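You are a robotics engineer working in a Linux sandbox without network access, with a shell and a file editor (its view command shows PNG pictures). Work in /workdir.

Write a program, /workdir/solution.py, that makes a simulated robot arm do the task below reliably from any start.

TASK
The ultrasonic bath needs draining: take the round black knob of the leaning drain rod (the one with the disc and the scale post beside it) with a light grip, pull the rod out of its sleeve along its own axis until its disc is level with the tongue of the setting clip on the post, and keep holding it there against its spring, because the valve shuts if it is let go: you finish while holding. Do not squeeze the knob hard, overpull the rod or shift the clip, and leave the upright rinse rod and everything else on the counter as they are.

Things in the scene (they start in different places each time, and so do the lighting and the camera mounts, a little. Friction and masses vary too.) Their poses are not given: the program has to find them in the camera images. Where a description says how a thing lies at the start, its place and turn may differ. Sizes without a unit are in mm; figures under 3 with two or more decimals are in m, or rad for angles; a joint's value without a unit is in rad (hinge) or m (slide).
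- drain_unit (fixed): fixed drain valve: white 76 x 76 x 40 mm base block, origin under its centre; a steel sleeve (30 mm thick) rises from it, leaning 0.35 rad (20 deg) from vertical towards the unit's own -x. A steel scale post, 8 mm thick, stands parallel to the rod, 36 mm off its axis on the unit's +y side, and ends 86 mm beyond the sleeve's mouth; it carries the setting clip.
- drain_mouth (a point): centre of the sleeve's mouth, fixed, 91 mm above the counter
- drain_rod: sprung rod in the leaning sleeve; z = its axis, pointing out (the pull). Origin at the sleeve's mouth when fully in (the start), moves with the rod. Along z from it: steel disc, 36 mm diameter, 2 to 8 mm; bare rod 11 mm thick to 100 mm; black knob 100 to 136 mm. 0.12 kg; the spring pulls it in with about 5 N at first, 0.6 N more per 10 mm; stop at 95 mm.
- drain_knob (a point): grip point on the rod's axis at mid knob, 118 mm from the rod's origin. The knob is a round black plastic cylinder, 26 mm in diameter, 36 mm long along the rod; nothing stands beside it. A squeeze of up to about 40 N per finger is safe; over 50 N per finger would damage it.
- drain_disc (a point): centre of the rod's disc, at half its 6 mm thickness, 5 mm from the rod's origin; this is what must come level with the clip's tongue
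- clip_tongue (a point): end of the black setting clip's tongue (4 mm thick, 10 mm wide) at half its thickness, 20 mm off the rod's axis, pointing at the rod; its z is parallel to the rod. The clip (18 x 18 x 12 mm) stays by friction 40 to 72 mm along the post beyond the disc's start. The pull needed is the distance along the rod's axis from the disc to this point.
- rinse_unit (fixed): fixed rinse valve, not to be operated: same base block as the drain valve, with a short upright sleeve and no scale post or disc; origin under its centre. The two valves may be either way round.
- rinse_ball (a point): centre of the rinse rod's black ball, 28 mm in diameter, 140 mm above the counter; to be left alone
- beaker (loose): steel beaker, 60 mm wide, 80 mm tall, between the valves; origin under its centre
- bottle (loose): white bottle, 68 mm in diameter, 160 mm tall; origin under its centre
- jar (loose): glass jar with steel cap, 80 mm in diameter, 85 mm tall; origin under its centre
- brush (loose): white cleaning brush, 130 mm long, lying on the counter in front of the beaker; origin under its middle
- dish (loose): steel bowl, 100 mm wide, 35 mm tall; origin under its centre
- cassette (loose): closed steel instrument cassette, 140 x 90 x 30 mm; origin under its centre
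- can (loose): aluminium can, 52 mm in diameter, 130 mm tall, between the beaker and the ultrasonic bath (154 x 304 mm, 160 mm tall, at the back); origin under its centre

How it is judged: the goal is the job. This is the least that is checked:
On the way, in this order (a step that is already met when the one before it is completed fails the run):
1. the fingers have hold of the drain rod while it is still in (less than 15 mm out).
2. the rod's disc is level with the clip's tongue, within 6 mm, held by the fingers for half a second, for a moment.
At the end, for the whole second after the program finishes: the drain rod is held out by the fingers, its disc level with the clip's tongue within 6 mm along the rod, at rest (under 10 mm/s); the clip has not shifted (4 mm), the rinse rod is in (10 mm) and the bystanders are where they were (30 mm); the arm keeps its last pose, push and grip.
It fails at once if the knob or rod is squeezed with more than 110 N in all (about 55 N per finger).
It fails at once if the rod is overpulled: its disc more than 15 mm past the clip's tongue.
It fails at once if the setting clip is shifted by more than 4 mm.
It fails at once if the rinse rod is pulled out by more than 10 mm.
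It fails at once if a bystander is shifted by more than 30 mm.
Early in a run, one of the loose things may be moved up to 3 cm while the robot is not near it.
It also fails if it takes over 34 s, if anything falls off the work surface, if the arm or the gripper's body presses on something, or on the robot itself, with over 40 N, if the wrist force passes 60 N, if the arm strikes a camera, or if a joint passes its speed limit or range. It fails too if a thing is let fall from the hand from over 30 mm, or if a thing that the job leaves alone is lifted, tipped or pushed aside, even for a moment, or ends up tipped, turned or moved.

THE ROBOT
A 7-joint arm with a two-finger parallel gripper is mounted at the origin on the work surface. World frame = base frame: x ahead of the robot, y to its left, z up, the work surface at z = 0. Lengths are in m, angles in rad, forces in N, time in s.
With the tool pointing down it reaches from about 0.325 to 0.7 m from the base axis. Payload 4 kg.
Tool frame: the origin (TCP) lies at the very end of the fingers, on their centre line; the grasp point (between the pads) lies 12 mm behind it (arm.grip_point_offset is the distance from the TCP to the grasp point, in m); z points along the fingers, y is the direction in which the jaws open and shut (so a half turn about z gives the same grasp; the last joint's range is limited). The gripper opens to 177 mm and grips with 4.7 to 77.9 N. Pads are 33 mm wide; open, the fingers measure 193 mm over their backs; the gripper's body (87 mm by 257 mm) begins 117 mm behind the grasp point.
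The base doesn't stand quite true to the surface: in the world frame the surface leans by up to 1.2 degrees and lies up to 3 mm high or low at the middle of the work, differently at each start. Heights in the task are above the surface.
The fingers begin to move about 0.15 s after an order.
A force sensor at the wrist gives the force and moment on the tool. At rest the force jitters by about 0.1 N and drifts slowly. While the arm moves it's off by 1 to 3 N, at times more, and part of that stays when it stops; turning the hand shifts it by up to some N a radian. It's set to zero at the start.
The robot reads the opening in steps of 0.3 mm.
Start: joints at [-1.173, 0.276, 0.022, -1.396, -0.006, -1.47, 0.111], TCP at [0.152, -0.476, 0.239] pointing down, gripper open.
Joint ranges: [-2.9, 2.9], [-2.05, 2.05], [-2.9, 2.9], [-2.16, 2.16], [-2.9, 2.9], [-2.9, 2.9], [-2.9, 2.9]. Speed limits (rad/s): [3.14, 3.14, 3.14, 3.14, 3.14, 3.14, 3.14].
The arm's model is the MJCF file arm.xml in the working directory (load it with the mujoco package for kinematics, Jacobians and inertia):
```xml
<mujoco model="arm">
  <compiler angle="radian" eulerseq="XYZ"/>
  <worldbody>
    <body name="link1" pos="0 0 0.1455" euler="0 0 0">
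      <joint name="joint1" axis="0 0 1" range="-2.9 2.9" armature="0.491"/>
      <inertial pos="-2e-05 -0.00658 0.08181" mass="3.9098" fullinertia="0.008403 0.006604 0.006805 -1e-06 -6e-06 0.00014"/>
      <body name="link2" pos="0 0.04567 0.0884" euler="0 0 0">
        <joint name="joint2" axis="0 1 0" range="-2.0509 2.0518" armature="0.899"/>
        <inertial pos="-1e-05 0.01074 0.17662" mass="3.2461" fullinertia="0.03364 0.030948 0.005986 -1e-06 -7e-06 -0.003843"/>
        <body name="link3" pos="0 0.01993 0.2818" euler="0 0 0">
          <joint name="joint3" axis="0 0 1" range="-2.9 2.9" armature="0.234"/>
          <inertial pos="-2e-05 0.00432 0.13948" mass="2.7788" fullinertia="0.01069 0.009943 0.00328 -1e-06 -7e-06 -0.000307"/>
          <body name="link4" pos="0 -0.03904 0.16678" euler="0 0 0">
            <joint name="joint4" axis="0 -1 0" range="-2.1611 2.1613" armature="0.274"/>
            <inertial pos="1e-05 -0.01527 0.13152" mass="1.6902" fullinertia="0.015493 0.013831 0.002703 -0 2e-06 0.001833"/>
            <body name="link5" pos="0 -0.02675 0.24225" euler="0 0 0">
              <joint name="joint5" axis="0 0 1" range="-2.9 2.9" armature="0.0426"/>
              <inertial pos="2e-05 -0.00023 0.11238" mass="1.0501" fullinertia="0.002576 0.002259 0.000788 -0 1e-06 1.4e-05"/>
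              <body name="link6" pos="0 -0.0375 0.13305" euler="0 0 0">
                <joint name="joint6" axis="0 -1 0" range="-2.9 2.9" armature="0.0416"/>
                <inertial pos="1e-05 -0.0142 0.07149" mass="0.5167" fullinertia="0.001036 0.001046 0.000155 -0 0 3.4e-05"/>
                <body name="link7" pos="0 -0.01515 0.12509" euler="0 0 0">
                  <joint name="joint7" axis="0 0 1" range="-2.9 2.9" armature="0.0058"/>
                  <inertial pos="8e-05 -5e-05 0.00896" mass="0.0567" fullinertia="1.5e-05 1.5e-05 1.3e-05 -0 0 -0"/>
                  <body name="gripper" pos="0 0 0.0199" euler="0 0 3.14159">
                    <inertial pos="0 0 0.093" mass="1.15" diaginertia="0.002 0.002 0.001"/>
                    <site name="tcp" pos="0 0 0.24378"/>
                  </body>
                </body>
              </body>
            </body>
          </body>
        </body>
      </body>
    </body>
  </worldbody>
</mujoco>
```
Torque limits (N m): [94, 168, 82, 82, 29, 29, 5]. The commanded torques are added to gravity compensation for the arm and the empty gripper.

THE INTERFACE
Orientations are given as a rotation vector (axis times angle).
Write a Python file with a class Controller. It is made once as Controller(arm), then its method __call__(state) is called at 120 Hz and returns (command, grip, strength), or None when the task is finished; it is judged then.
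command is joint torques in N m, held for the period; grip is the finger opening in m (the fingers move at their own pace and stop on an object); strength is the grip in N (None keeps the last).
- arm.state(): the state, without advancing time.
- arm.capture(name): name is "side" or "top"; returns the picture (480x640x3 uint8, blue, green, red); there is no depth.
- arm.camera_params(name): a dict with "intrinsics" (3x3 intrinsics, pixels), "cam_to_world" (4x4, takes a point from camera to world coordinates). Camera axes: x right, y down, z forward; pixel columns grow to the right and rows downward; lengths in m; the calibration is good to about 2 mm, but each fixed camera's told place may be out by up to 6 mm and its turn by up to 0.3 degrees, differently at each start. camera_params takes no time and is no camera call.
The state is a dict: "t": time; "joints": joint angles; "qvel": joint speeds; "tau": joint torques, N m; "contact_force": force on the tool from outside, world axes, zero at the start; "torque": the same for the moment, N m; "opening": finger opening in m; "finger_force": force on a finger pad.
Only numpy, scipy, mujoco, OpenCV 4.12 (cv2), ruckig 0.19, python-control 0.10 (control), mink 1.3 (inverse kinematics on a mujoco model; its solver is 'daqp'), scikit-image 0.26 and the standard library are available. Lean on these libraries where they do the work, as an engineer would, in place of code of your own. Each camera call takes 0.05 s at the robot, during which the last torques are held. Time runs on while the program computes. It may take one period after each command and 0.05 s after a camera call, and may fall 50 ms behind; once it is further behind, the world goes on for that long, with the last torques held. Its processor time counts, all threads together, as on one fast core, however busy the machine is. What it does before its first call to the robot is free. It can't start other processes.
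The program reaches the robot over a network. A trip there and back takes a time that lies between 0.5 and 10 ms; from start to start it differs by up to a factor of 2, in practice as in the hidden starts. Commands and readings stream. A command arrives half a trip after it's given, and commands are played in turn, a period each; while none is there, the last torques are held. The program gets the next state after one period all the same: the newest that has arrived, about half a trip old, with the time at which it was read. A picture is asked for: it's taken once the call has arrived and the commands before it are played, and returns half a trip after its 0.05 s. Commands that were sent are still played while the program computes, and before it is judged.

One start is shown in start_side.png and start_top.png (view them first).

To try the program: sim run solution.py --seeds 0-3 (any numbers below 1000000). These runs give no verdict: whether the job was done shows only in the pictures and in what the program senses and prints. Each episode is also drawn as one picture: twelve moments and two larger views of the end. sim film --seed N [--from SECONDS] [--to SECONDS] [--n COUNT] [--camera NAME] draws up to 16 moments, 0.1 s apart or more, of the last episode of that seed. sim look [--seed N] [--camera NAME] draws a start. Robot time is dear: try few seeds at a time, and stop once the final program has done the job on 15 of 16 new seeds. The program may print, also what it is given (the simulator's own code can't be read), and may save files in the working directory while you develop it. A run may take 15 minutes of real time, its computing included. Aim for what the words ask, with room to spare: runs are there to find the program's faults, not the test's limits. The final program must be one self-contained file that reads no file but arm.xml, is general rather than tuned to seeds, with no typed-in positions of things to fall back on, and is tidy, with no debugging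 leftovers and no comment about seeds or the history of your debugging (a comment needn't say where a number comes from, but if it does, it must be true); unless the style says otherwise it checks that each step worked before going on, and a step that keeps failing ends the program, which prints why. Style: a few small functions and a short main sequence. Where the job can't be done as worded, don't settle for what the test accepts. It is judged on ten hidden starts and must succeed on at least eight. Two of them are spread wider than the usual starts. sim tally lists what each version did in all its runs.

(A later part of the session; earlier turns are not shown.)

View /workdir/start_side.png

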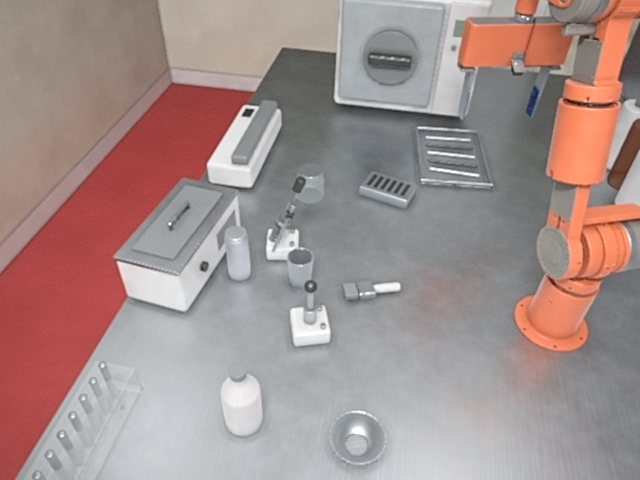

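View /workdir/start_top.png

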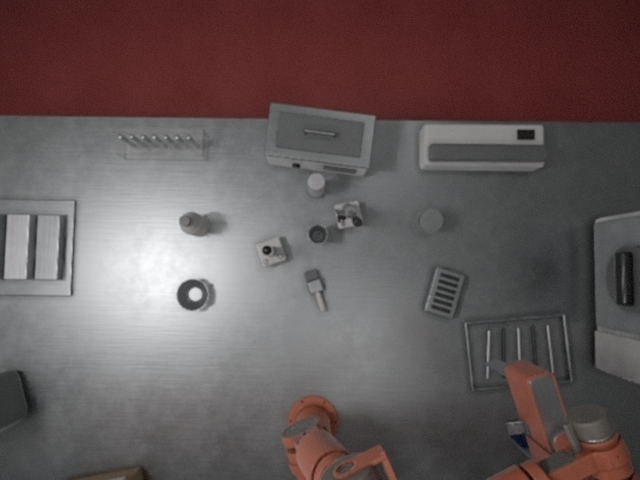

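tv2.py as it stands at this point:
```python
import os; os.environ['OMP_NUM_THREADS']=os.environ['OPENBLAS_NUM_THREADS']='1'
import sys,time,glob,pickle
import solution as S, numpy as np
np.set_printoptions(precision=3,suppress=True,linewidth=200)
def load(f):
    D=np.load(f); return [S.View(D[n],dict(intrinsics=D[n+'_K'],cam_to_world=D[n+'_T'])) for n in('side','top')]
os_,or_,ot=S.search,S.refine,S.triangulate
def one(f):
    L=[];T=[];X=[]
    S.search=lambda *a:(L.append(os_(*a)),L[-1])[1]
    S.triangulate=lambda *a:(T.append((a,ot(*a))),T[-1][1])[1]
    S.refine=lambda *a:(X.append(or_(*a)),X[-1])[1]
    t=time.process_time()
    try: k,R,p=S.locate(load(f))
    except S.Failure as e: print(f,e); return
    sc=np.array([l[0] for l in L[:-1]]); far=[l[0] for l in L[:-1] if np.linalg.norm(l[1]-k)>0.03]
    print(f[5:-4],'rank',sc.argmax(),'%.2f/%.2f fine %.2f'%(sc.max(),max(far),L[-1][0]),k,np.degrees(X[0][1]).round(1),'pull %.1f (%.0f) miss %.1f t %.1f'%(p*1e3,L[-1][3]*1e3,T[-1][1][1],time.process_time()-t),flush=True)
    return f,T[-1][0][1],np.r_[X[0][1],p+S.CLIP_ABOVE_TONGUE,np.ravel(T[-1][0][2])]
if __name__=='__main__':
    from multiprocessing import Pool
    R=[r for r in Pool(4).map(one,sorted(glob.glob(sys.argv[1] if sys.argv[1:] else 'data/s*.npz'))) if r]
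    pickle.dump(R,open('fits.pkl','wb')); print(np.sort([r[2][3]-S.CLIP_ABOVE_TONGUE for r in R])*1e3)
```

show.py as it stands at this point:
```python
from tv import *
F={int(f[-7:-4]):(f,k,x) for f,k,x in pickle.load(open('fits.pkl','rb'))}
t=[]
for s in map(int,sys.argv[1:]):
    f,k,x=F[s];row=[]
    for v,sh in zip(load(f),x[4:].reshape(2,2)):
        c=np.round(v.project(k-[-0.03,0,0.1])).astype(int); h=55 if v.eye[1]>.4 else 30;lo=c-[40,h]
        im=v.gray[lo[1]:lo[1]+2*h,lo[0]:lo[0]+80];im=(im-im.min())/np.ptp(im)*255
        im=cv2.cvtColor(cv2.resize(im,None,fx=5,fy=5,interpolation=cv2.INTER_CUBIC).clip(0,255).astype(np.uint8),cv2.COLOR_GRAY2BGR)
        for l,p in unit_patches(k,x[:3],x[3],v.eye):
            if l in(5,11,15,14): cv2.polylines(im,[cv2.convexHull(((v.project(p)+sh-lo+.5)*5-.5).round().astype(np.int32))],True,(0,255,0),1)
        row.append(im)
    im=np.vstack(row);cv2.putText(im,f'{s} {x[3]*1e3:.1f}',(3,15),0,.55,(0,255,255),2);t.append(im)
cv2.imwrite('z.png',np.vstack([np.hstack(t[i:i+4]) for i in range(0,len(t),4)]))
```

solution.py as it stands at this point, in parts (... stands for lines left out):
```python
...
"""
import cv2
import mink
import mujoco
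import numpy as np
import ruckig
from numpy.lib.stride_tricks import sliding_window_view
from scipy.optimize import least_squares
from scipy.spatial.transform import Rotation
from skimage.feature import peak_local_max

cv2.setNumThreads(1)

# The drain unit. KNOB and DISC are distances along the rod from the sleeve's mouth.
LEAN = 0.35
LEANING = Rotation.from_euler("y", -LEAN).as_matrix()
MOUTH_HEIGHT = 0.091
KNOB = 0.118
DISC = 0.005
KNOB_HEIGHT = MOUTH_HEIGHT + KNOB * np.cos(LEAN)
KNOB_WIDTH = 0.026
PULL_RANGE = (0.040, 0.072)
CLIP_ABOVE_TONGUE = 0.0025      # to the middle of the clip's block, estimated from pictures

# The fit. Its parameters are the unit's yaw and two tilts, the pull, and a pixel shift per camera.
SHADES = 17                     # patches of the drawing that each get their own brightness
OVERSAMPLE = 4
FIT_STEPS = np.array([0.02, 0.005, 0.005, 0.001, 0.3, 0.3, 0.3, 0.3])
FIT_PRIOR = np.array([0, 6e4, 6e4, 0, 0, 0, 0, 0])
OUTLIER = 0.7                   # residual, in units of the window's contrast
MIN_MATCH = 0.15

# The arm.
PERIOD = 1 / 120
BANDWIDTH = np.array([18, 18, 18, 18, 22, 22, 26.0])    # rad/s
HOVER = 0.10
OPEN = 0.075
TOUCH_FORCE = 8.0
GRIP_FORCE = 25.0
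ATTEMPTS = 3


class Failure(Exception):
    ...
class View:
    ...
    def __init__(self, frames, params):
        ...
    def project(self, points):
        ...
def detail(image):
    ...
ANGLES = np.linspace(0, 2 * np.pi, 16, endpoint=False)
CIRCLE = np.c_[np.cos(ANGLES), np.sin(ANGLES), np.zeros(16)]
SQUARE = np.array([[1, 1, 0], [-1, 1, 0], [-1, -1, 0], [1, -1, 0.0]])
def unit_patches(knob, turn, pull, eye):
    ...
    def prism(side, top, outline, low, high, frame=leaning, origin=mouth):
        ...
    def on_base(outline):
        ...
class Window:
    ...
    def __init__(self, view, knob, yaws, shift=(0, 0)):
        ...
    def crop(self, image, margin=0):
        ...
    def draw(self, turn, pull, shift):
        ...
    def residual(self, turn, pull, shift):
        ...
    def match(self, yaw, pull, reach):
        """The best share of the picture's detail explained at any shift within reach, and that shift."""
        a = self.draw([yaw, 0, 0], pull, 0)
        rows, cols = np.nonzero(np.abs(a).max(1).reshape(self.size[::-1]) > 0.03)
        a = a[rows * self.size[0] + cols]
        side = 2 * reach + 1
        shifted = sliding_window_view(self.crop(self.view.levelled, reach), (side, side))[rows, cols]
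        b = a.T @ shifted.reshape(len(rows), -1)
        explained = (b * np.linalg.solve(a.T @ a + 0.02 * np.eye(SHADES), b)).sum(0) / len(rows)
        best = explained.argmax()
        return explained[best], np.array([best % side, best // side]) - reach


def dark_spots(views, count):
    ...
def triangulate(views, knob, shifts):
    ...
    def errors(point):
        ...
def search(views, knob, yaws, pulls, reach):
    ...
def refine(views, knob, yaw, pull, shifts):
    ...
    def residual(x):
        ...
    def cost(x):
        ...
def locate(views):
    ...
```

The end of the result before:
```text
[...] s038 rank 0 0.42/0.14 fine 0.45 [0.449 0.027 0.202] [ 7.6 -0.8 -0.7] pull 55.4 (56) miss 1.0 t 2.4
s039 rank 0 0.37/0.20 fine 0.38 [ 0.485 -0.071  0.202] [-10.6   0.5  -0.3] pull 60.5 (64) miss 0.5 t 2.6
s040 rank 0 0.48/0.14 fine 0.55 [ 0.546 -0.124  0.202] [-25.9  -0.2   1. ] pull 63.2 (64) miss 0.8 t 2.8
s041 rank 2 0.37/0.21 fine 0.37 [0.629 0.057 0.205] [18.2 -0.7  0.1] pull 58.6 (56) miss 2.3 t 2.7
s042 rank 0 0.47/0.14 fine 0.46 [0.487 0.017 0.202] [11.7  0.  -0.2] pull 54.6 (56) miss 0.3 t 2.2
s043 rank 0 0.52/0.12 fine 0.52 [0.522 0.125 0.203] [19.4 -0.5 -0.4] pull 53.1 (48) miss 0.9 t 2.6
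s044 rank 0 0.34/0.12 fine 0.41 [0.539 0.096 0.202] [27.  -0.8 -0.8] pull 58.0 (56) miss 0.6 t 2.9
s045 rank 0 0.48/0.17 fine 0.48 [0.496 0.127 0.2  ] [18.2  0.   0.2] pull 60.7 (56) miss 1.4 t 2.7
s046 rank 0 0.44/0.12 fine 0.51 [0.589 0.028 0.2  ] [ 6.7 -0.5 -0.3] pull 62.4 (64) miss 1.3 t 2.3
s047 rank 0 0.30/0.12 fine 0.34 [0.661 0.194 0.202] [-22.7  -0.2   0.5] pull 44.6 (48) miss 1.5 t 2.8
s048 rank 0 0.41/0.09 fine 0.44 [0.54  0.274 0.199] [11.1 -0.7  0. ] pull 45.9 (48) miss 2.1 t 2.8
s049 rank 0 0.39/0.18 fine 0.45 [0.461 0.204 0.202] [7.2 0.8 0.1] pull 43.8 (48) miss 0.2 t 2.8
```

```bash
cd /workdir; cat > curves.py <<'E'
from tv2 import *
import matplotlib; matplotlib.use('Agg'); import matplotlib.pyplot as plt
from multiprocessing import Pool
ps=np.arange(.034,.078,.001)
def cv(a):
    f,k,x=a; W=[S.Window(v,k,[x[0]-.1,x[0]+.1],s) for v,s in zip(load(f),x[4:].reshape(2,2))]
    return np.array([[np.log1p((w.residual(x[:3],p,s)/S.OUTLIER)**2).sum() for w,s in zip(W,x[4:].reshape(2,2))] for p in ps])
F=pickle.load(open('fits.pkl','rb')); C=Pool(4).map(cv,F)
fig,ax=plt.subplots((len(F)+9)//10,10,figsize=(20,11))
for a,c,f in zip(ax.ravel(),C,F):
    a.plot(ps*1e3,c-c.min(0));a.axvline((f[2][3]-.0025)*1e3,c='k');a.set_title(f[0][5:-4])
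plt.tight_layout();plt.savefig('c.png',dpi=95)
d=np.array([ps[c.argmin(0)] for c in C]); print('side-top',np.median(d[:,0]-d[:,1]),np.percentile(abs(d[:,0]-d[:,1]),[50,80,95]))
E
python curves.py; python show.py 8 4 21 34 29 47 23 26
```

View /workdir/c.png

View /workdir/z.png

```text
side-top -0.0010000000000000009 [0.002 0.003 0.004]
```

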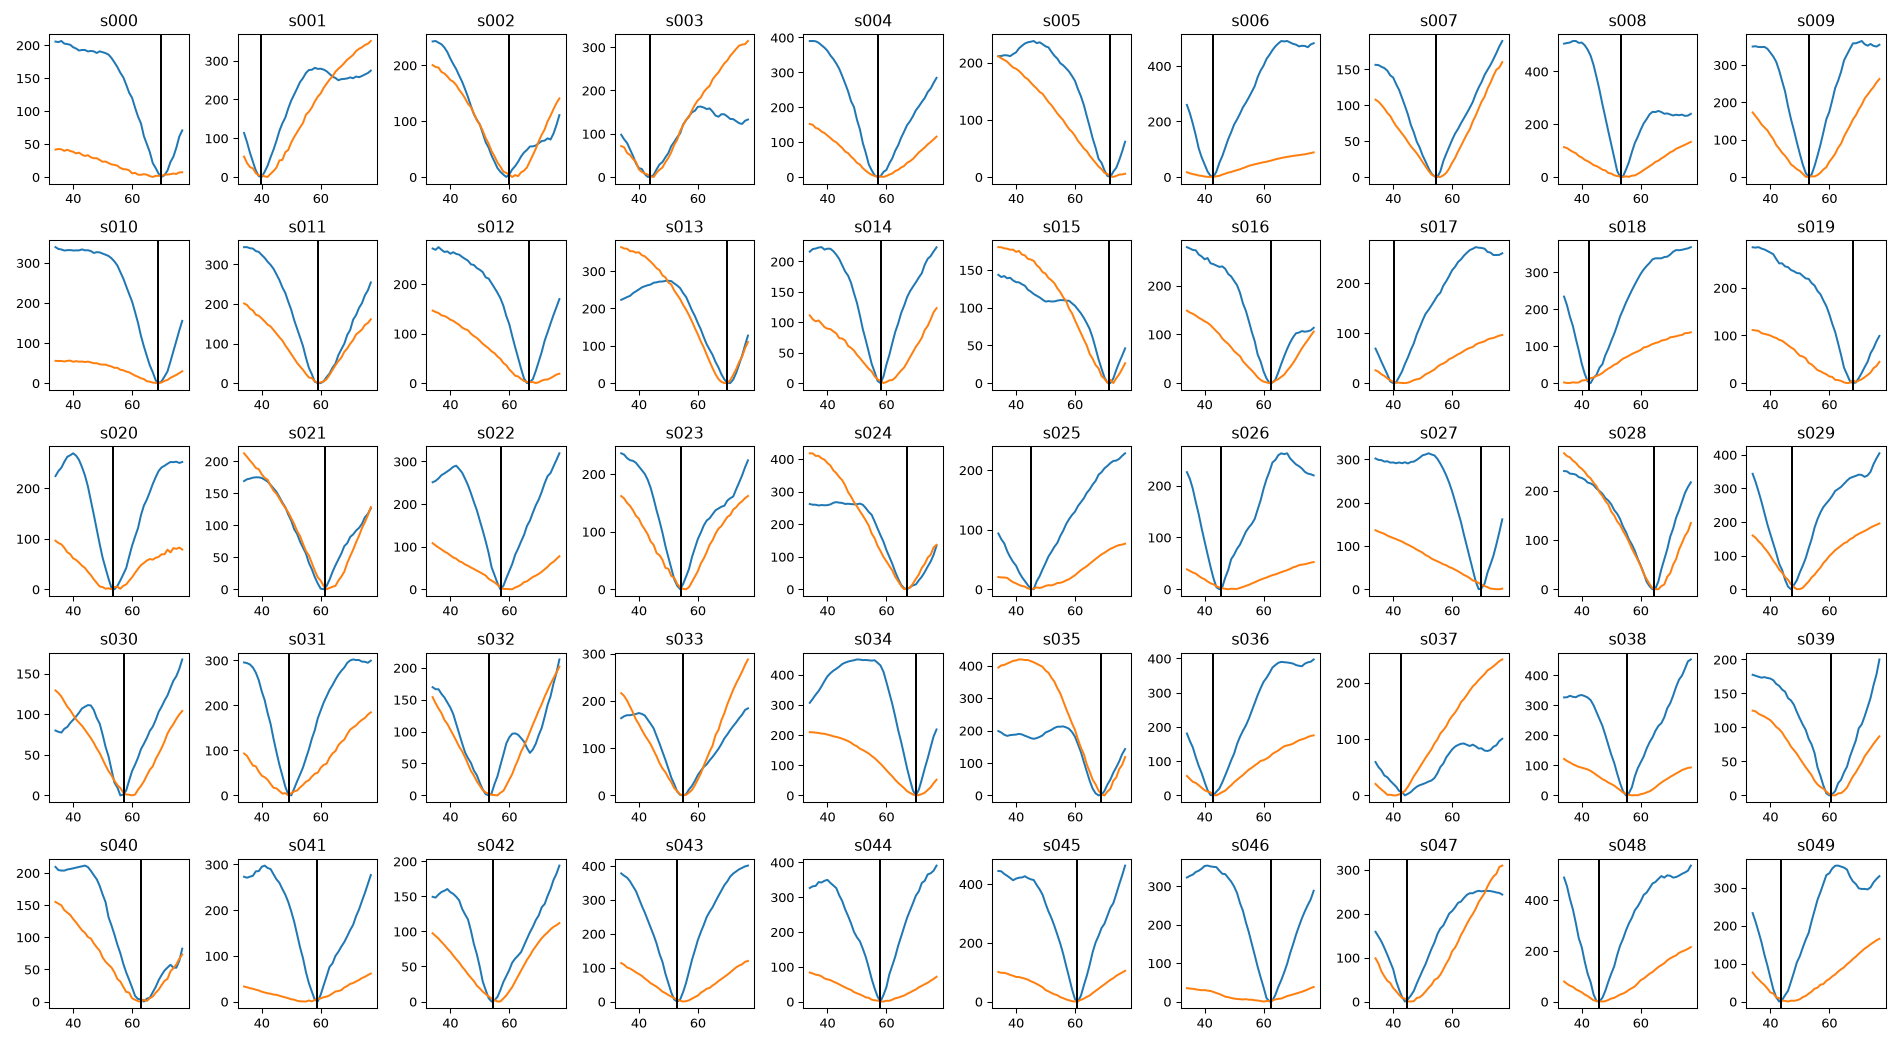

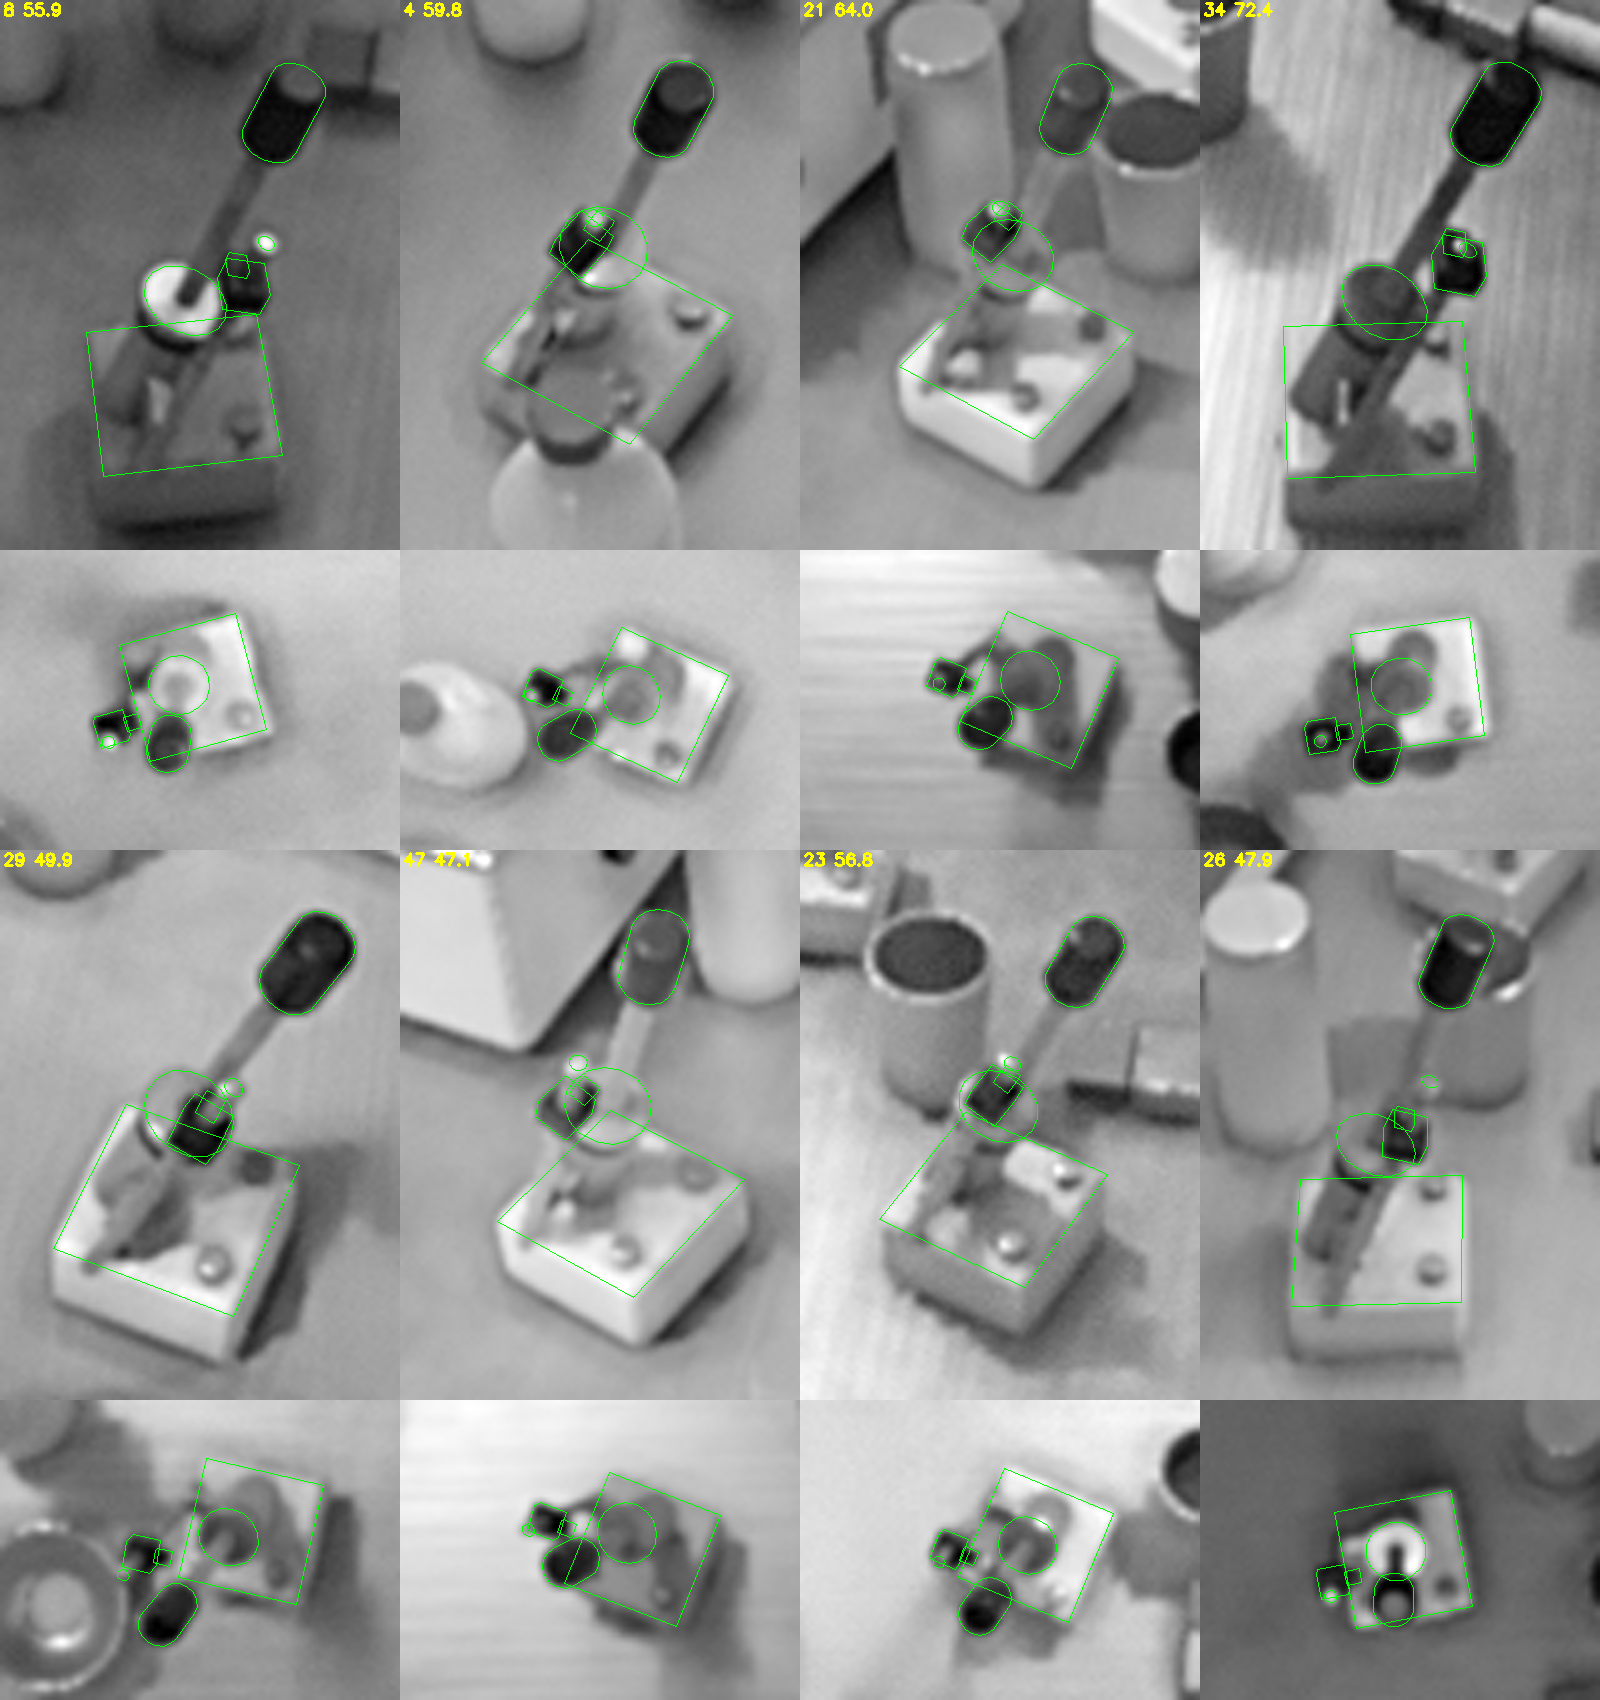

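```bash
cd /workdir; python - <<'E'
s=open('solution.py').read()
s=s.replace('''        """The best share of the picture's detail explained at any shift within reach, and that shift."""''','''        """The best score at any shift within reach, and that shift.

        The score is the share of the picture's detail explained, less if the knob and clip are not dark.
        """''')
s=s.replace('''        best = explained.argmax()
        return explained[best],''','''        darkness = -b[-2:].sum(0) / np.square(a[:, -2:].sum(1)).sum()
        score = explained * np.clip(darkness / FULL_DARKNESS, 0, 1)
        best = score.argmax()
        return score[best],''')
s=s.replace("MIN_MATCH = 0.15","FULL_DARKNESS = 4.0             # of the black parts, in units of the local contrast\nMIN_MATCH = 0.15")
s=s.replace("patches of the drawing that each get their own brightness","each gets its own brightness; the last two are the black parts")
s=s.replace("from scipy.optimize","from scipy.interpolate import CubicSpline\nfrom scipy.optimize")
s+='''

# ---------------------------------------------------------------- moving the arm

class Robot:
    """Kinematics and a joint servo. The methods that take time are generators of commands."""

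    def __init__(self, arm):
        self.model = mujoco.MjModel.from_xml_path("arm.xml")
        self.model.opt.gravity[:] = 0           # the arm compensates gravity itself
        self.data = mujoco.MjData(self.model)
        self.grip_offset = arm.grip_point_offset
        self.opening, self.strength = OPEN, TOUCH_FORCE
        self.integral = np.zeros(7)
        self.state = self.goal = None

    def sense(self, state):
        self.state = state
        self.data.qpos[:], self.data.qvel[:] = state["joints"], state["qvel"]
        mujoco.mj_forward(self.model, self.data)
        if self.goal is None:
            self.goal = self.data.qpos.copy()

    def grip_point(self):
        tcp = self.data.site("tcp")
        return tcp.xpos - self.grip_offset * tcp.xmat[2::3]

    def solve(self, point, tool, seed):
        """Joint angles near seed that put the grasp point at point, with the tool turned as given."""
        pose = mink.FrameTask("tcp", "site", position_cost=1.0, orientation_cost=0.3, lm_damping=0.1)
        pose.set_target(mink.SE3.from_rotation_and_translation(
            mink.SO3.from_matrix(tool), point + self.grip_offset * tool[:, 2]))
        limits = [mink.ConfigurationLimit(self.model, min_distance_from_limits=0.04)]
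        configuration = mink.Configuration(self.model, seed)
        for _ in range(100):
            if np.linalg.norm(pose.compute_error(configuration)) < 1e-5:
                return configuration.q
            configuration.integrate_inplace(mink.solve_ik(configuration, [pose], 1.0, "daqp", 1e-4, limits=limits), 1.0)
        raise Failure(f"the arm cannot reach {point.round(3)}")

    def line(self, start, end, tool, seed):
        """Joint waypoints along a straight line of the grasp point."""
        waypoints = [seed]
        for point in np.linspace(start, end, 4):
            waypoints.append(self.solve(point, tool, waypoints[-1]))
        return np.array(waypoints[1:])

    def command(self, speed=0.0, acceleration=0.0, push=None):
        """Servo towards self.goal. With a push on the tool, the integral rests and the arm yields softly."""
        inertia = np.zeros((7, 7))
        mujoco.mj_fullM(self.model, inertia, self.data.qM)
        error = self.goal - self.data.qpos
        stiffness = BANDWIDTH[:, None] * inertia * BANDWIDTH
        damping = 1.5 * np.sqrt(BANDWIDTH)[:, None] * inertia * np.sqrt(BANDWIDTH)
        torque = (stiffness @ error + damping @ (speed - self.data.qvel) + self.integral
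                  + inertia @ (acceleration * np.ones(7)) + self.data.qfrc_bias)
        if push is None:
            self.integral += 3.0 * PERIOD * stiffness @ error
        else:
            mujoco.mj_applyFT(self.model, self.data, push, np.zeros(3), self.grip_point(),
                              self.model.body("gripper").id, torque)
        return np.clip(torque, -TORQUE_LIMITS, TORQUE_LIMITS), self.opening, self.strength

    def follow(self, waypoints, duration, push=lambda share: None):
        """Move smoothly through joint waypoints; push gives the tool's force at each share of the way."""
        path = CubicSpline(np.linspace(0, 1, len(waypoints)), waypoints)
        request, timing = ruckig.InputParameter(1), ruckig.Trajectory(1)
        request.target_position = [1.0]
        request.max_velocity, request.max_acceleration, request.max_jerk = (
            [2 / duration], [8 / duration ** 2], [32 / duration ** 3])
        ruckig.Ruckig(1).calculate(request, timing)
        start = self.state["t"]
        while (t := self.state["t"] - start) < timing.duration:
            (s,), (ds,), (dds,) = timing.at_time(t)
            self.goal = path(s)
            yield self.command(path(s, 1) * ds, path(s, 1) * dds + path(s, 2) * ds ** 2, push(s))
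        self.goal = path(1.0)

    def wait(self, duration, done=lambda: False, push=lambda: None):
        """Hold the goal until done, for at most duration; return whether it was done."""
        start = self.state["t"]
        while self.state["t"] - start < duration and not done():
            yield self.command(push=push())
        return done()


# ---------------------------------------------------------------- the job

def spring_force(out):
    """The pull that holds the rod out by this much: its spring and its weight."""
    return 5.0 + 60.0 * out + 0.12 * 9.81 * np.cos(LEAN)


def look(arm, robot):
    """Find the drain unit, with the arm at rest and out of the cameras' way."""
    for attempt in range(ATTEMPTS):
        yield from robot.wait(0.2)
        views = [View([arm.capture(name) for _ in range(3)], arm.camera_params(name)) for name in ("side", "top")]
        try:
            return locate(views)
        except Failure:
            if attempt == ATTEMPTS - 1:
                raise


def approach(robot, knob, axis, tool):
    """Go to above the knob, then down the rod's axis until the knob is between the open fingers."""
    home = robot.goal
    facing = np.array([np.arctan2(knob[1], knob[0]), home[1], 0, home[3], 0, home[5], 0])
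    descent = robot.line(knob + HOVER * axis, knob, tool, facing)
    yield from robot.wait(0.1)
    yield from robot.follow([home, descent[0]], 1.0 + np.abs(descent[0] - home).max())
    yield from robot.wait(0.3)
    yield from robot.follow(descent, 1.8)
    if not (yield from robot.wait(2.0, lambda: np.linalg.norm(robot.grip_point() - knob) < 0.0015)):
        raise Failure("the hand did not arrive at the knob")


def grasp(robot):
    """Close gently, letting the knob centre the hand, then firm up to a light grip."""
    def no_push():
        return np.zeros(3)

    robot.opening, robot.strength = 0.0, TOUCH_FORCE
    yield from robot.wait(2.5, lambda: robot.state["opening"] < KNOB_WIDTH + 0.002, no_push)
    yield from robot.wait(0.3, push=no_push)
    robot.strength = GRIP_FORCE
    yield from robot.wait(0.6, push=no_push)
    if not holds_knob(robot):
        raise Failure(f"the fingers missed the knob (opening {1000 * robot.state['opening']:.1f} mm)")


def holds_knob(robot):
    return abs(robot.state["opening"] - KNOB_WIDTH) < 0.004 and robot.state["finger_force"] > GRIP_FORCE / 2


def pull_out(robot, axis, tool, pull):
    """Draw the knob out along the rod by pull, stiffly along the rod and softly across it."""
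    start = robot.grip_point()
    waypoints = robot.line(start, start + pull * axis, tool, robot.goal)
    trim = 0.0

    def lag(share=1.0):
        return share * pull - (robot.grip_point() - start) @ axis

    def push(share=1.0):
        nonlocal trim
        trim = np.clip(trim + 4000 * PERIOD * lag(share), -15, 15)
        return (spring_force(share * pull) * min(1.0, 30 * share) + trim) * axis

    yield from robot.follow(waypoints, 3.0, push)
    yield from robot.wait(1.5, push=push)
    if not (yield from robot.wait(3.0, lambda: abs(lag()) < 0.001, push)):
        raise Failure(f"the rod stopped {1000 * lag():.1f} mm short")
    if not holds_knob(robot):
        raise Failure("the knob slipped out of the fingers")


def drain(arm, robot):
    knob, rod, pull = yield from look(arm, robot)
    axis, tool = rod[:, 2], rod * [-1, 1, -1]
    yield from approach(robot, knob, axis, tool)
    yield from grasp(robot)
    yield from pull_out(robot, axis, tool, pull)
    print(f"Holding the drain rod {1000 * pull:.1f} mm out.")


class Controller:
    def __init__(self, arm):
        self.robot = Robot(arm)
        self.commands = drain(arm, self.robot)

    def __call__(self, state):
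        self.robot.sense(state)
        try:
            return next(self.commands, None)
        except Failure as failure:
            print(f"Stopped: {failure}.")
            return None
'''
s=s.replace("HOVER = 0.10","TORQUE_LIMITS = np.array([94, 168, 82, 82, 29, 29, 5.0])\nHOVER = 0.10")
open('solution.py','w').write(s)
E
python tv2.py | sort | cut -c1-100 | awk '{print $1,$3,$4,$6}' | column -c 200
cat > tk.py <<'E'
import solution as S,numpy as np,types,pickle,time,mujoco
from scipy.spatial.transform import Rotation
np.set_printoptions(precision=3,suppress=True,linewidth=200)
print(mujoco.__version__)
r=S.Robot(types.SimpleNamespace(grip_point_offset=0.0115))
home=np.array([-1.173, 0.276, 0.022, -1.396, -0.006, -1.47, 0.111])
r.sense(dict(joints=home,qvel=home*0));print(r.data.site('tcp').xpos,r.data.site('tcp').xmat.reshape(3,3)); print(r.command())
for x in (.36,.4,.5,.6,.7):
 for y in (-.33,0,.33):
  for yaw in (-.7,0,.7):
    rod=Rotation.from_euler('z',yaw).as_matrix()@S.LEANING;k=np.array([x,y,.202]);tool=rod*[-1,1,-1]
    facing = np.array([np.arctan2(k[1], k[0]), home[1], 0, home[3], 0, home[5], 0]);t=time.time()
    try: d=r.line(k+S.HOVER*rod[:,2],k,tool,facing)
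    except S.Failure as e: print(x,y,yaw,e);continue
    t=time.time()-t;z=[]
    for s in np.linspace(0,1,50):
        r.sense(dict(joints=home+(d[0]-home)*s,qvel=home*0));z.append(r.data.site('tcp').xpos.copy())
    z=np.array(z);print(x,y,yaw,d[-1],'%.3f'%t,z[:,2].min().round(3),z[np.linalg.norm(z[:,:2]-k[:2],axis=1)<.15,2].min().round(3))
E
python tk.py
```

```text
3.10.0
[ 0.152 -0.476  0.238] [[ 0.304 -0.953 -0.   ]
 [-0.953 -0.304  0.   ]
 [-0.     0.    -1.   ]]
bash: column: command not found
Traceback (most recent call last):
  File "/workdir/tk.py", line 7, in <module>
    r.sense(dict(joints=home,qvel=home*0));print(r.data.site('tcp').xpos,r.data.site('tcp').xmat.reshape(3,3)); print(r.command())
                                                                                                                      ~~~~~~~~~^^
  File "/workdir/solution.py", line 297, in command
    mujoco.mj_fullM(self.model, inertia, self.data.qM)
    ~~~~~~~~~~~~~~~^^^^^^^^^^^^^^^^^^^^^^^^^^^^^^^^^^^
TypeError: mj_fullM(): incompatible function arguments. The following argument types are supported:
    1. (m: mujoco._structs.MjModel, d: mujoco._structs.MjData, dst: typing.Annotated[numpy.typing.NDArray[numpy.float64], "[m, n]", "flags.writeable", "flags.c_contiguous"]) -> None

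Invoked with: <mujoco._structs.MjModel object at 0x7f8098284470>, array([[0., 0., 0., 0., 0., 0., 0.],
       [0., 0., 0., 0., 0., 0., 0.],
       [0., 0., 0., 0., 0., 0., 0.],
       [0., 0., 0., 0., 0., 0., 0.],
       [0., 0., 0., 0., 0., 0., 0.],
       [0., 0., 0., 0., 0., 0., 0.],
       [0., 0., 0., 0., 0., 0., 0.]]), array([ 1.376,  2.873, -0.111,  0.751,  0.131,  0.623,  0.79 ,  0.016, -0.478,  0.018,  0.119, -0.036,  0.138,  0.042,  0.157,  0.113, -0.002,  0.084,  0.037,  0.053,  0.018,  0.007, -0.   ,  0.   ,
        0.   , -0.001, -0.   , -0.001])
```

```bash
cd /workdir; sed -i 's/mj_fullM(self.model, inertia, self.data.qM)/mj_fullM(self.model, self.data, inertia)/; s/rod \* \[-1, 1, -1\]/rod * [1, -1, -1]/' solution.py; sed -i 's/rod\*\[-1,1,-1\]/rod*[1,-1,-1]/' tk.py; python tk.py;python tv2.py | sort | awk '{print $1,$3,$4,$6}' | paste - - - -
```

```text
3.10.0
[ 0.152 -0.476  0.238] [[ 0.304 -0.953 -0.   ]
 [-0.953 -0.304  0.   ]
 [-0.     0.    -1.   ]]
(array([0., 0., 0., 0., 0., 0., 0.]), 0.075, 8.0)
0.36 -0.33 -0.7 [-0.598  0.006 -0.011 -1.913 -0.04  -0.874  0.111] 0.018 0.238 0.261
0.36 -0.33 0 [-0.828  0.101 -0.008 -1.765  0.298 -1.055 -0.954] 0.006 0.238 0.257
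0.36 -0.33 0.7 [-0.977  0.271  0.092 -1.544  0.334 -1.347 -1.666] 0.006 0.238 0.254
0.36 0 -0.7 [ 0.634 -0.184 -0.12  -2.121 -0.392 -1.109  1.375] 0.007 0.238 0.277
0.36 0 0 the arm cannot reach [0.36  0.    0.202]
0.36 0 0.7 [ 0.071 -0.182 -0.157 -2.028  0.25  -1.055 -0.885] 0.006 0.238 0.283
0.36 0.33 -0.7 [ 1.145  0.294 -0.046 -1.616 -0.337 -1.328  1.898] 0.006 0.238 0.274
0.36 0.33 0 [ 1.073  0.098  0.012 -1.858 -0.359 -1.046  1.245] 0.006 0.238 0.276
0.36 0.33 0.7 [ 0.91   0.005 -0.006 -1.921 -0.091 -0.874  0.25 ] 0.006 0.238 0.28
0.4 -0.33 -0.7 [-0.539  0.073 -0.013 -1.847 -0.065 -0.877  0.182] 0.006 0.238 0.262
0.4 -0.33 0 [-0.785  0.149  0.024 -1.712  0.274 -1.04  -0.873] 0.006 0.238 0.26
0.4 -0.33 0.7 [-0.938  0.313  0.128 -1.485  0.319 -1.338 -1.59 ] 0.006 0.238 0.258
0.4 0 -0.7 [ 0.263 -0.124  0.151 -2.079 -0.341 -1.052  1.265] 0.006 0.238 0.274
0.4 0 0 [ 0.164 -0.208  0.026 -2.106 -0.076 -0.9    0.227] 0.006 0.238 0.284
0.4 0 0.7 [ 0.023 -0.089 -0.117 -1.955  0.275 -1.042 -0.907] 0.006 0.238 0.279
0.4 0.33 -0.7 [ 1.085  0.346 -0.062 -1.547 -0.335 -1.32   1.821] 0.006 0.238 0.274
0.4 0.33 0 [ 1.018  0.156 -0.019 -1.79  -0.34  -1.028  1.151] 0.006 0.238 0.276
0.4 0.33 0.7 [ 0.834  0.073 -0.013 -1.845 -0.053 -0.877  0.149] 0.005 0.238 0.279
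0.5 -0.33 -0.7 [-0.425  0.251 -0.019 -1.64  -0.105 -0.915  0.308] 0.005 0.238 0.265
0.5 -0.33 0 [-0.69   0.287  0.087 -1.54   0.202 -1.035 -0.689] 0.005 0.238 0.265
0.5 -0.33 0.7 [-0.851  0.444  0.214 -1.294  0.258 -1.345 -1.41 ] 0.004 0.238 0.265
0.5 0 -0.7 [ 0.327  0.115 -0.001 -1.837 -0.349 -1.03   1.184] 0.005 0.238 0.272
0.5 0 0 [ 0.153  0.031 -0.011 -1.89  -0.063 -0.874  0.175] 0.005 0.238 0.276
0.5 0 0.7 [-0.084  0.115  0.003 -1.751  0.283 -1.04  -0.895] 0.005 0.238 0.274
0.5 0.33 -0.7 [ 0.941  0.494 -0.086 -1.329 -0.319 -1.33   1.644] 0.005 0.238 0.276
0.5 0.33 0 [ 0.875  0.313 -0.059 -1.585 -0.277 -1.019  0.94 ] 0.006 0.238 0.276
0.5 0.33 0.7 [ 0.654  0.245  0.012 -1.628  0.011 -0.919 -0.04 ] 0.006 0.238 0.277
0.6 -0.33 -0.7 [-0.358  0.439 -0.008 -1.375 -0.131 -0.999  0.388] 0.005 0.238 0.268
0.6 -0.33 0 [-0.606  0.452  0.133 -1.305  0.12  -1.081 -0.535] 0.004 0.238 0.27
0.6 -0.33 0.7 [-0.764  0.611  0.296 -1.026  0.163 -1.407 -1.246] 0.005 0.238 0.271
0.6 0 -0.7 [ 0.313  0.339 -0.066 -1.552 -0.3   -1.063  1.075] 0.006 0.238 0.272
0.6 0 0 [ 0.115  0.248 -0.004 -1.634 -0.047 -0.912  0.134] 0.004 0.238 0.274
0.6 0 0.7 [-0.144  0.309  0.108 -1.504  0.23  -1.08  -0.829] 0.007 0.238 0.274
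0.6 0.33 -0.7 [ 0.805  0.671 -0.078 -1.034 -0.303 -1.4    1.491] 0.006 0.238 0.28
0.6 0.33 0 [ 0.73   0.483 -0.047 -1.327 -0.227 -1.07   0.775] 0.007 0.238 0.277
0.6 0.33 0.7 [ 0.508  0.426  0.066 -1.365  0.023 -1.005 -0.146] 0.006 0.238 0.278
0.7 -0.33 -0.7 [-0.324  0.65   0.03  -1.03  -0.166 -1.141  0.442] 0.007 0.238 0.275
0.7 -0.33 0 [-0.534  0.65   0.184 -0.982  0.027 -1.194 -0.411] 0.006 0.238 0.275
0.7 -0.33 0.7 [-0.718  0.834  0.569 -0.639 -0.108 -1.571 -1.06 ] 0.008 0.238 0.285
0.7 0 -0.7 [ 0.255  0.56  -0.057 -1.212 -0.266 -1.164  0.989] 0.006 0.238 0.275
0.7 0 0 [ 0.071  0.459  0.033 -1.329 -0.057 -1.006  0.121] 0.006 0.238 0.275
0.7 0 0.7 [-0.164  0.518  0.19  -1.192  0.144 -1.175 -0.749] 0.007 0.238 0.276
0.7 0.33 -0.7 [ 0.448  0.838  0.619 -0.739 -0.798 -1.646  1.522] 0.019 0.238 0.285
0.7 0.33 0 [ 0.601  0.681  0.005 -0.989 -0.215 -1.188  0.656] 0.008 0.238 0.28
0.7 0.33 0.7 [ 0.402  0.632  0.137 -1.025 -0.013 -1.145 -0.198] 0.008 0.238 0.28
58.026 59.096 60.023 60.649	[39.803 42.607 42.676 42.89	s000 0 0.22/0.05 0.27	s001 0 0.21/0.03 0.44
s002 0 0.31/0.04 0.34	s003 0 0.32/0.03 0.42	s004 0 0.31/0.05 0.34	s005 0 0.35/0.04 0.49
s006 0 0.28/0.03 0.36	s007 0 0.32/0.04 0.42	s008 0 0.29/0.04 0.33	s009 0 0.38/0.03 0.47
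s010 0 0.24/0.03 0.26	s011 0 0.43/0.05 0.47	s012 0 0.30/0.03 0.36	s013 0 0.27/0.04 0.41
s014 0 0.43/0.05 0.46	s015 0 0.19/0.04 0.39	s016 0 0.38/0.03 0.41	s017 0 0.28/0.03 0.41
s018 0 0.28/0.05 0.41	s019 0 0.25/0.04 0.33	s020 0 0.30/0.05 0.29	s021 0 0.21/0.03 0.27
s022 0 0.40/0.03 0.44	s023 0 0.37/0.04 0.38	s024 0 0.27/0.03 0.41	s025 0 0.30/0.08 0.34
s026 0 0.26/0.02 0.33	s027 0 0.29/0.04 0.39	s028 0 0.28/0.02 0.44	s029 0 0.24/0.03 0.38
s030 0 0.28/0.03 0.39	s031 0 0.34/0.05 0.40	s032 0 0.50/0.05 0.46	s033 0 0.43/0.05 0.53
s034 0 0.21/0.03 0.38	s035 0 0.27/0.02 0.45	s036 0 0.26/0.05 0.40	s037 1 0.38/0.04 0.42
s038 0 0.35/0.05 0.40	s039 0 0.33/0.04 0.34	s040 0 0.35/0.05 0.46	s041 2 0.33/0.03 0.34
s042 0 0.32/0.04 0.32	s043 0 0.48/0.03 0.47	s044 0 0.27/0.04 0.34	s045 0 0.44/0.04 0.45
s046 0 0.36/0.04 0.44	s047 0 0.15/0.03 0.24	s048 0 0.38/0.04 0.43	s049 0 0.26/0.05 0.42
```

```bash
cd /workdir; sed -i 's/^MIN_MATCH = 0.15/MIN_MATCH = 0.12/; s/^HOVER = 0.10/HOVER = 0.12/' solution.py
python - <<'E'
s=open('solution.py').read()
s=s.replace('''min_distance_from_limits=0.04)]''','''min_distance_from_limits=0.04),
                  mink.VelocityLimit(self.model, {f"joint{i}": 0.2 for i in range(1, 8)})]''')
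open('solution.py','w').write(s)
E
python tk.py | grep -c cannot
mkdir -p logs; cat > devtail.py <<'E'

import pickle as _pk
_C=Controller; _loc=locate; _L={'rows':[]}
def locate(views):
    _L['views']=[(v.gray,v.eye,v.matrix) for v in views]; _L['found']=_loc(views); return _L['found']
class Controller(_C):
    def __init__(s,arm): super().__init__(arm); s.arm=arm
    def __call__(s,st):
        c=super().__call__(st); r=s.robot
        if c is not None:
            _L['rows'].append(dict(st,goal=r.goal.copy(),p=r.grip_point().copy(),cmd=c[0],grip=c[1],strength=c[2],I=r.integral.copy()))
        else:
            _L['end']=[np.mean([s.arm.capture(n) for _ in range(2)],axis=(0,3),dtype=np.float32) for n in ('side',)]
            key='%.6f'%s.arm.camera_params('top')['cam_to_world'][0,3]; print('key',key)
            _pk.dump(_L,open(f'/workdir/logs/{key}.pkl','wb'))
        return c
E
cat > dev.sh <<'E'
cat solution.py devtail.py > dev.py; sim run dev.py --seeds $1 | tee dev.log
python - <<'P'
import re,os
for s,k in re.findall(r"seed (\d+):.*?key ([\d.]+)",open('dev.log').read(),re.S): os.rename(f'logs/{k}.pkl',f'logs/s{s}.pkl')
P
E
cat > plot.py <<'E'
import pickle,sys,numpy as np,matplotlib; matplotlib.use('Agg'); import matplotlib.pyplot as plt
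ss=sys.argv[1:]; fig,AX=plt.subplots(6,len(ss),figsize=(9*len(ss),14),squeeze=False)
for s,ax in zip(ss,AX.T):
    L=pickle.load(open(f'logs/s{s}.pkl','rb'));R={k:np.array([r[k] for r in L['rows']]) for k in L['rows'][0]};k,rod,pull=L['found'];t=R['t']
    ax[0].plot(t,(R['goal']-R['joints'])*1e3);ax[0].set_title('q err mrad '+s);ax[0].legend(range(1,8))
    p=(R['p']-k)@rod*1e3;ax[1].plot(t,p);ax[1].set_ylim(-10,80);ax[1].axhline(pull*1e3,c='k',lw=.5)
    ax[2].plot(t,R['contact_force']@rod);ax[2].set_title('F rod')
    ax[3].plot(t,R['opening']*1e3,t,R['finger_force']);ax[3].set_ylim(0,80)
    ax[4].plot(t,R['cmd']);ax[4].set_title('cmd');ax[5].plot(t,R['qvel'])
    for a in ax:a.grid()
plt.tight_layout();plt.savefig('c.png',dpi=100)
E
bash dev.sh 0-1; python plot.py 0 1
```

View /workdir/c.png

```text
3
seed 0: stopped at 8.40 s: the program stopped with an error, or used up its computing time (8.4 s, 1.57 s of it while the program computed)
  peaks (forces smoothed over 0.04 s; joint_speed as a share of its limit): {'wrist_N': 14.28, 'joint_speed': 0.42}
  printed:
    Traceback (most recent call last):
      File "/workdir/dev.py", line 435, in __call__
        c=super().__call__(st); r=s.robot
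      File "/workdir/dev.py", line 423, in __call__
        return next(self.commands, None)
      File "/workdir/dev.py", line 411, in drain
        yield from pull_out(robot, axis, tool, pull)
      File "/workdir/dev.py", line 398, in pull_out
        yield from robot.follow(waypoints, 3.0, push)
      File "/workdir/dev.py", line 318, in follow
        ruckig.Ruckig(1).calculate(request, timing)
        ~~~~~~~~~~~~~~~~~~~~~~~~~~^^^^^^^^^^^^^^^^^
    ruckig.RuckigError: 
    [ruckig] error in step 1, dof: 0 input: 
    inp.current_position = [0]
    inp.current_velocity = [0]
    inp.current_acceleration = [0]
    inp.target_position = [1]
    inp.target_velocity = [0]
    inp.target_acceleration = [0]
    inp.max_velocity = [0.6666666666666666]
    inp.max_acceleration = [0.8888888888888888]
    inp.max_jerk = [1.185185185185185]
    inp.max_position = [inf]
    inp.min_position = [-inf]
seed 1: stopped at 7.26 s: the program stopped with an error, or used up its computing time (7.26 s, 1.45 s of it while the program computed)
  peaks (forces smoothed over 0.04 s; joint_speed as a share of its limit): {'wrist_N': 6.45, 'joint_speed': 0.33}
  printed:
    Traceback (most recent call last):
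      File "/workdir/dev.py", line 435, in __call__
        c=super().__call__(st); r=s.robot
      File "/workdir/dev.py", line 423, in __call__
        return next(self.commands, None)
      File "/workdir/dev.py", line 411, in drain
        yield from pull_out(robot, axis, tool, pull)
      File "/workdir/dev.py", line 398, in pull_out
        yield from robot.follow(waypoints, 3.0, push)
      File "/workdir/dev.py", line 318, in follow
        ruckig.Ruckig(1).calculate(request, timing)
        ~~~~~~~~~~~~~~~~~~~~~~~~~~^^^^^^^^^^^^^^^^^
    ruckig.RuckigError: 
    [ruckig] error in step 1, dof: 0 input: 
    inp.current_position = [0]
    inp.current_velocity = [0]
    inp.current_acceleration = [0]
    inp.target_position = [1]
    inp.target_velocity = [0]
    inp.target_acceleration = [0]
    inp.max_velocity = [0.6666666666666666]
    inp.max_acceleration = [0.8888888888888888]
    inp.max_jerk = [1.185185185185185]
    inp.max_position = [inf]
    inp.min_position = [-inf]
seed 0 drawn, picture: /workdir/pics/film_52_0.png
seed 1 drawn, picture: /workdir/pics/film_52_1.png
2 run
Traceback (most recent call last):
  File "/workdir/plot.py", line 4, in <module>
    L=pickle.load(open(f'logs/s{s}.pkl','rb'));R={k:np.array([r[k] for r in L['rows']]) for k in L['rows'][0]};k,rod,pull=L['found'];t=R['t']
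                  ~~~~^^^^^^^^^^^^^^^^^^^^^^^
FileNotFoundError: [Errno 2] No such file or directory: 'logs/s0.pkl'
```

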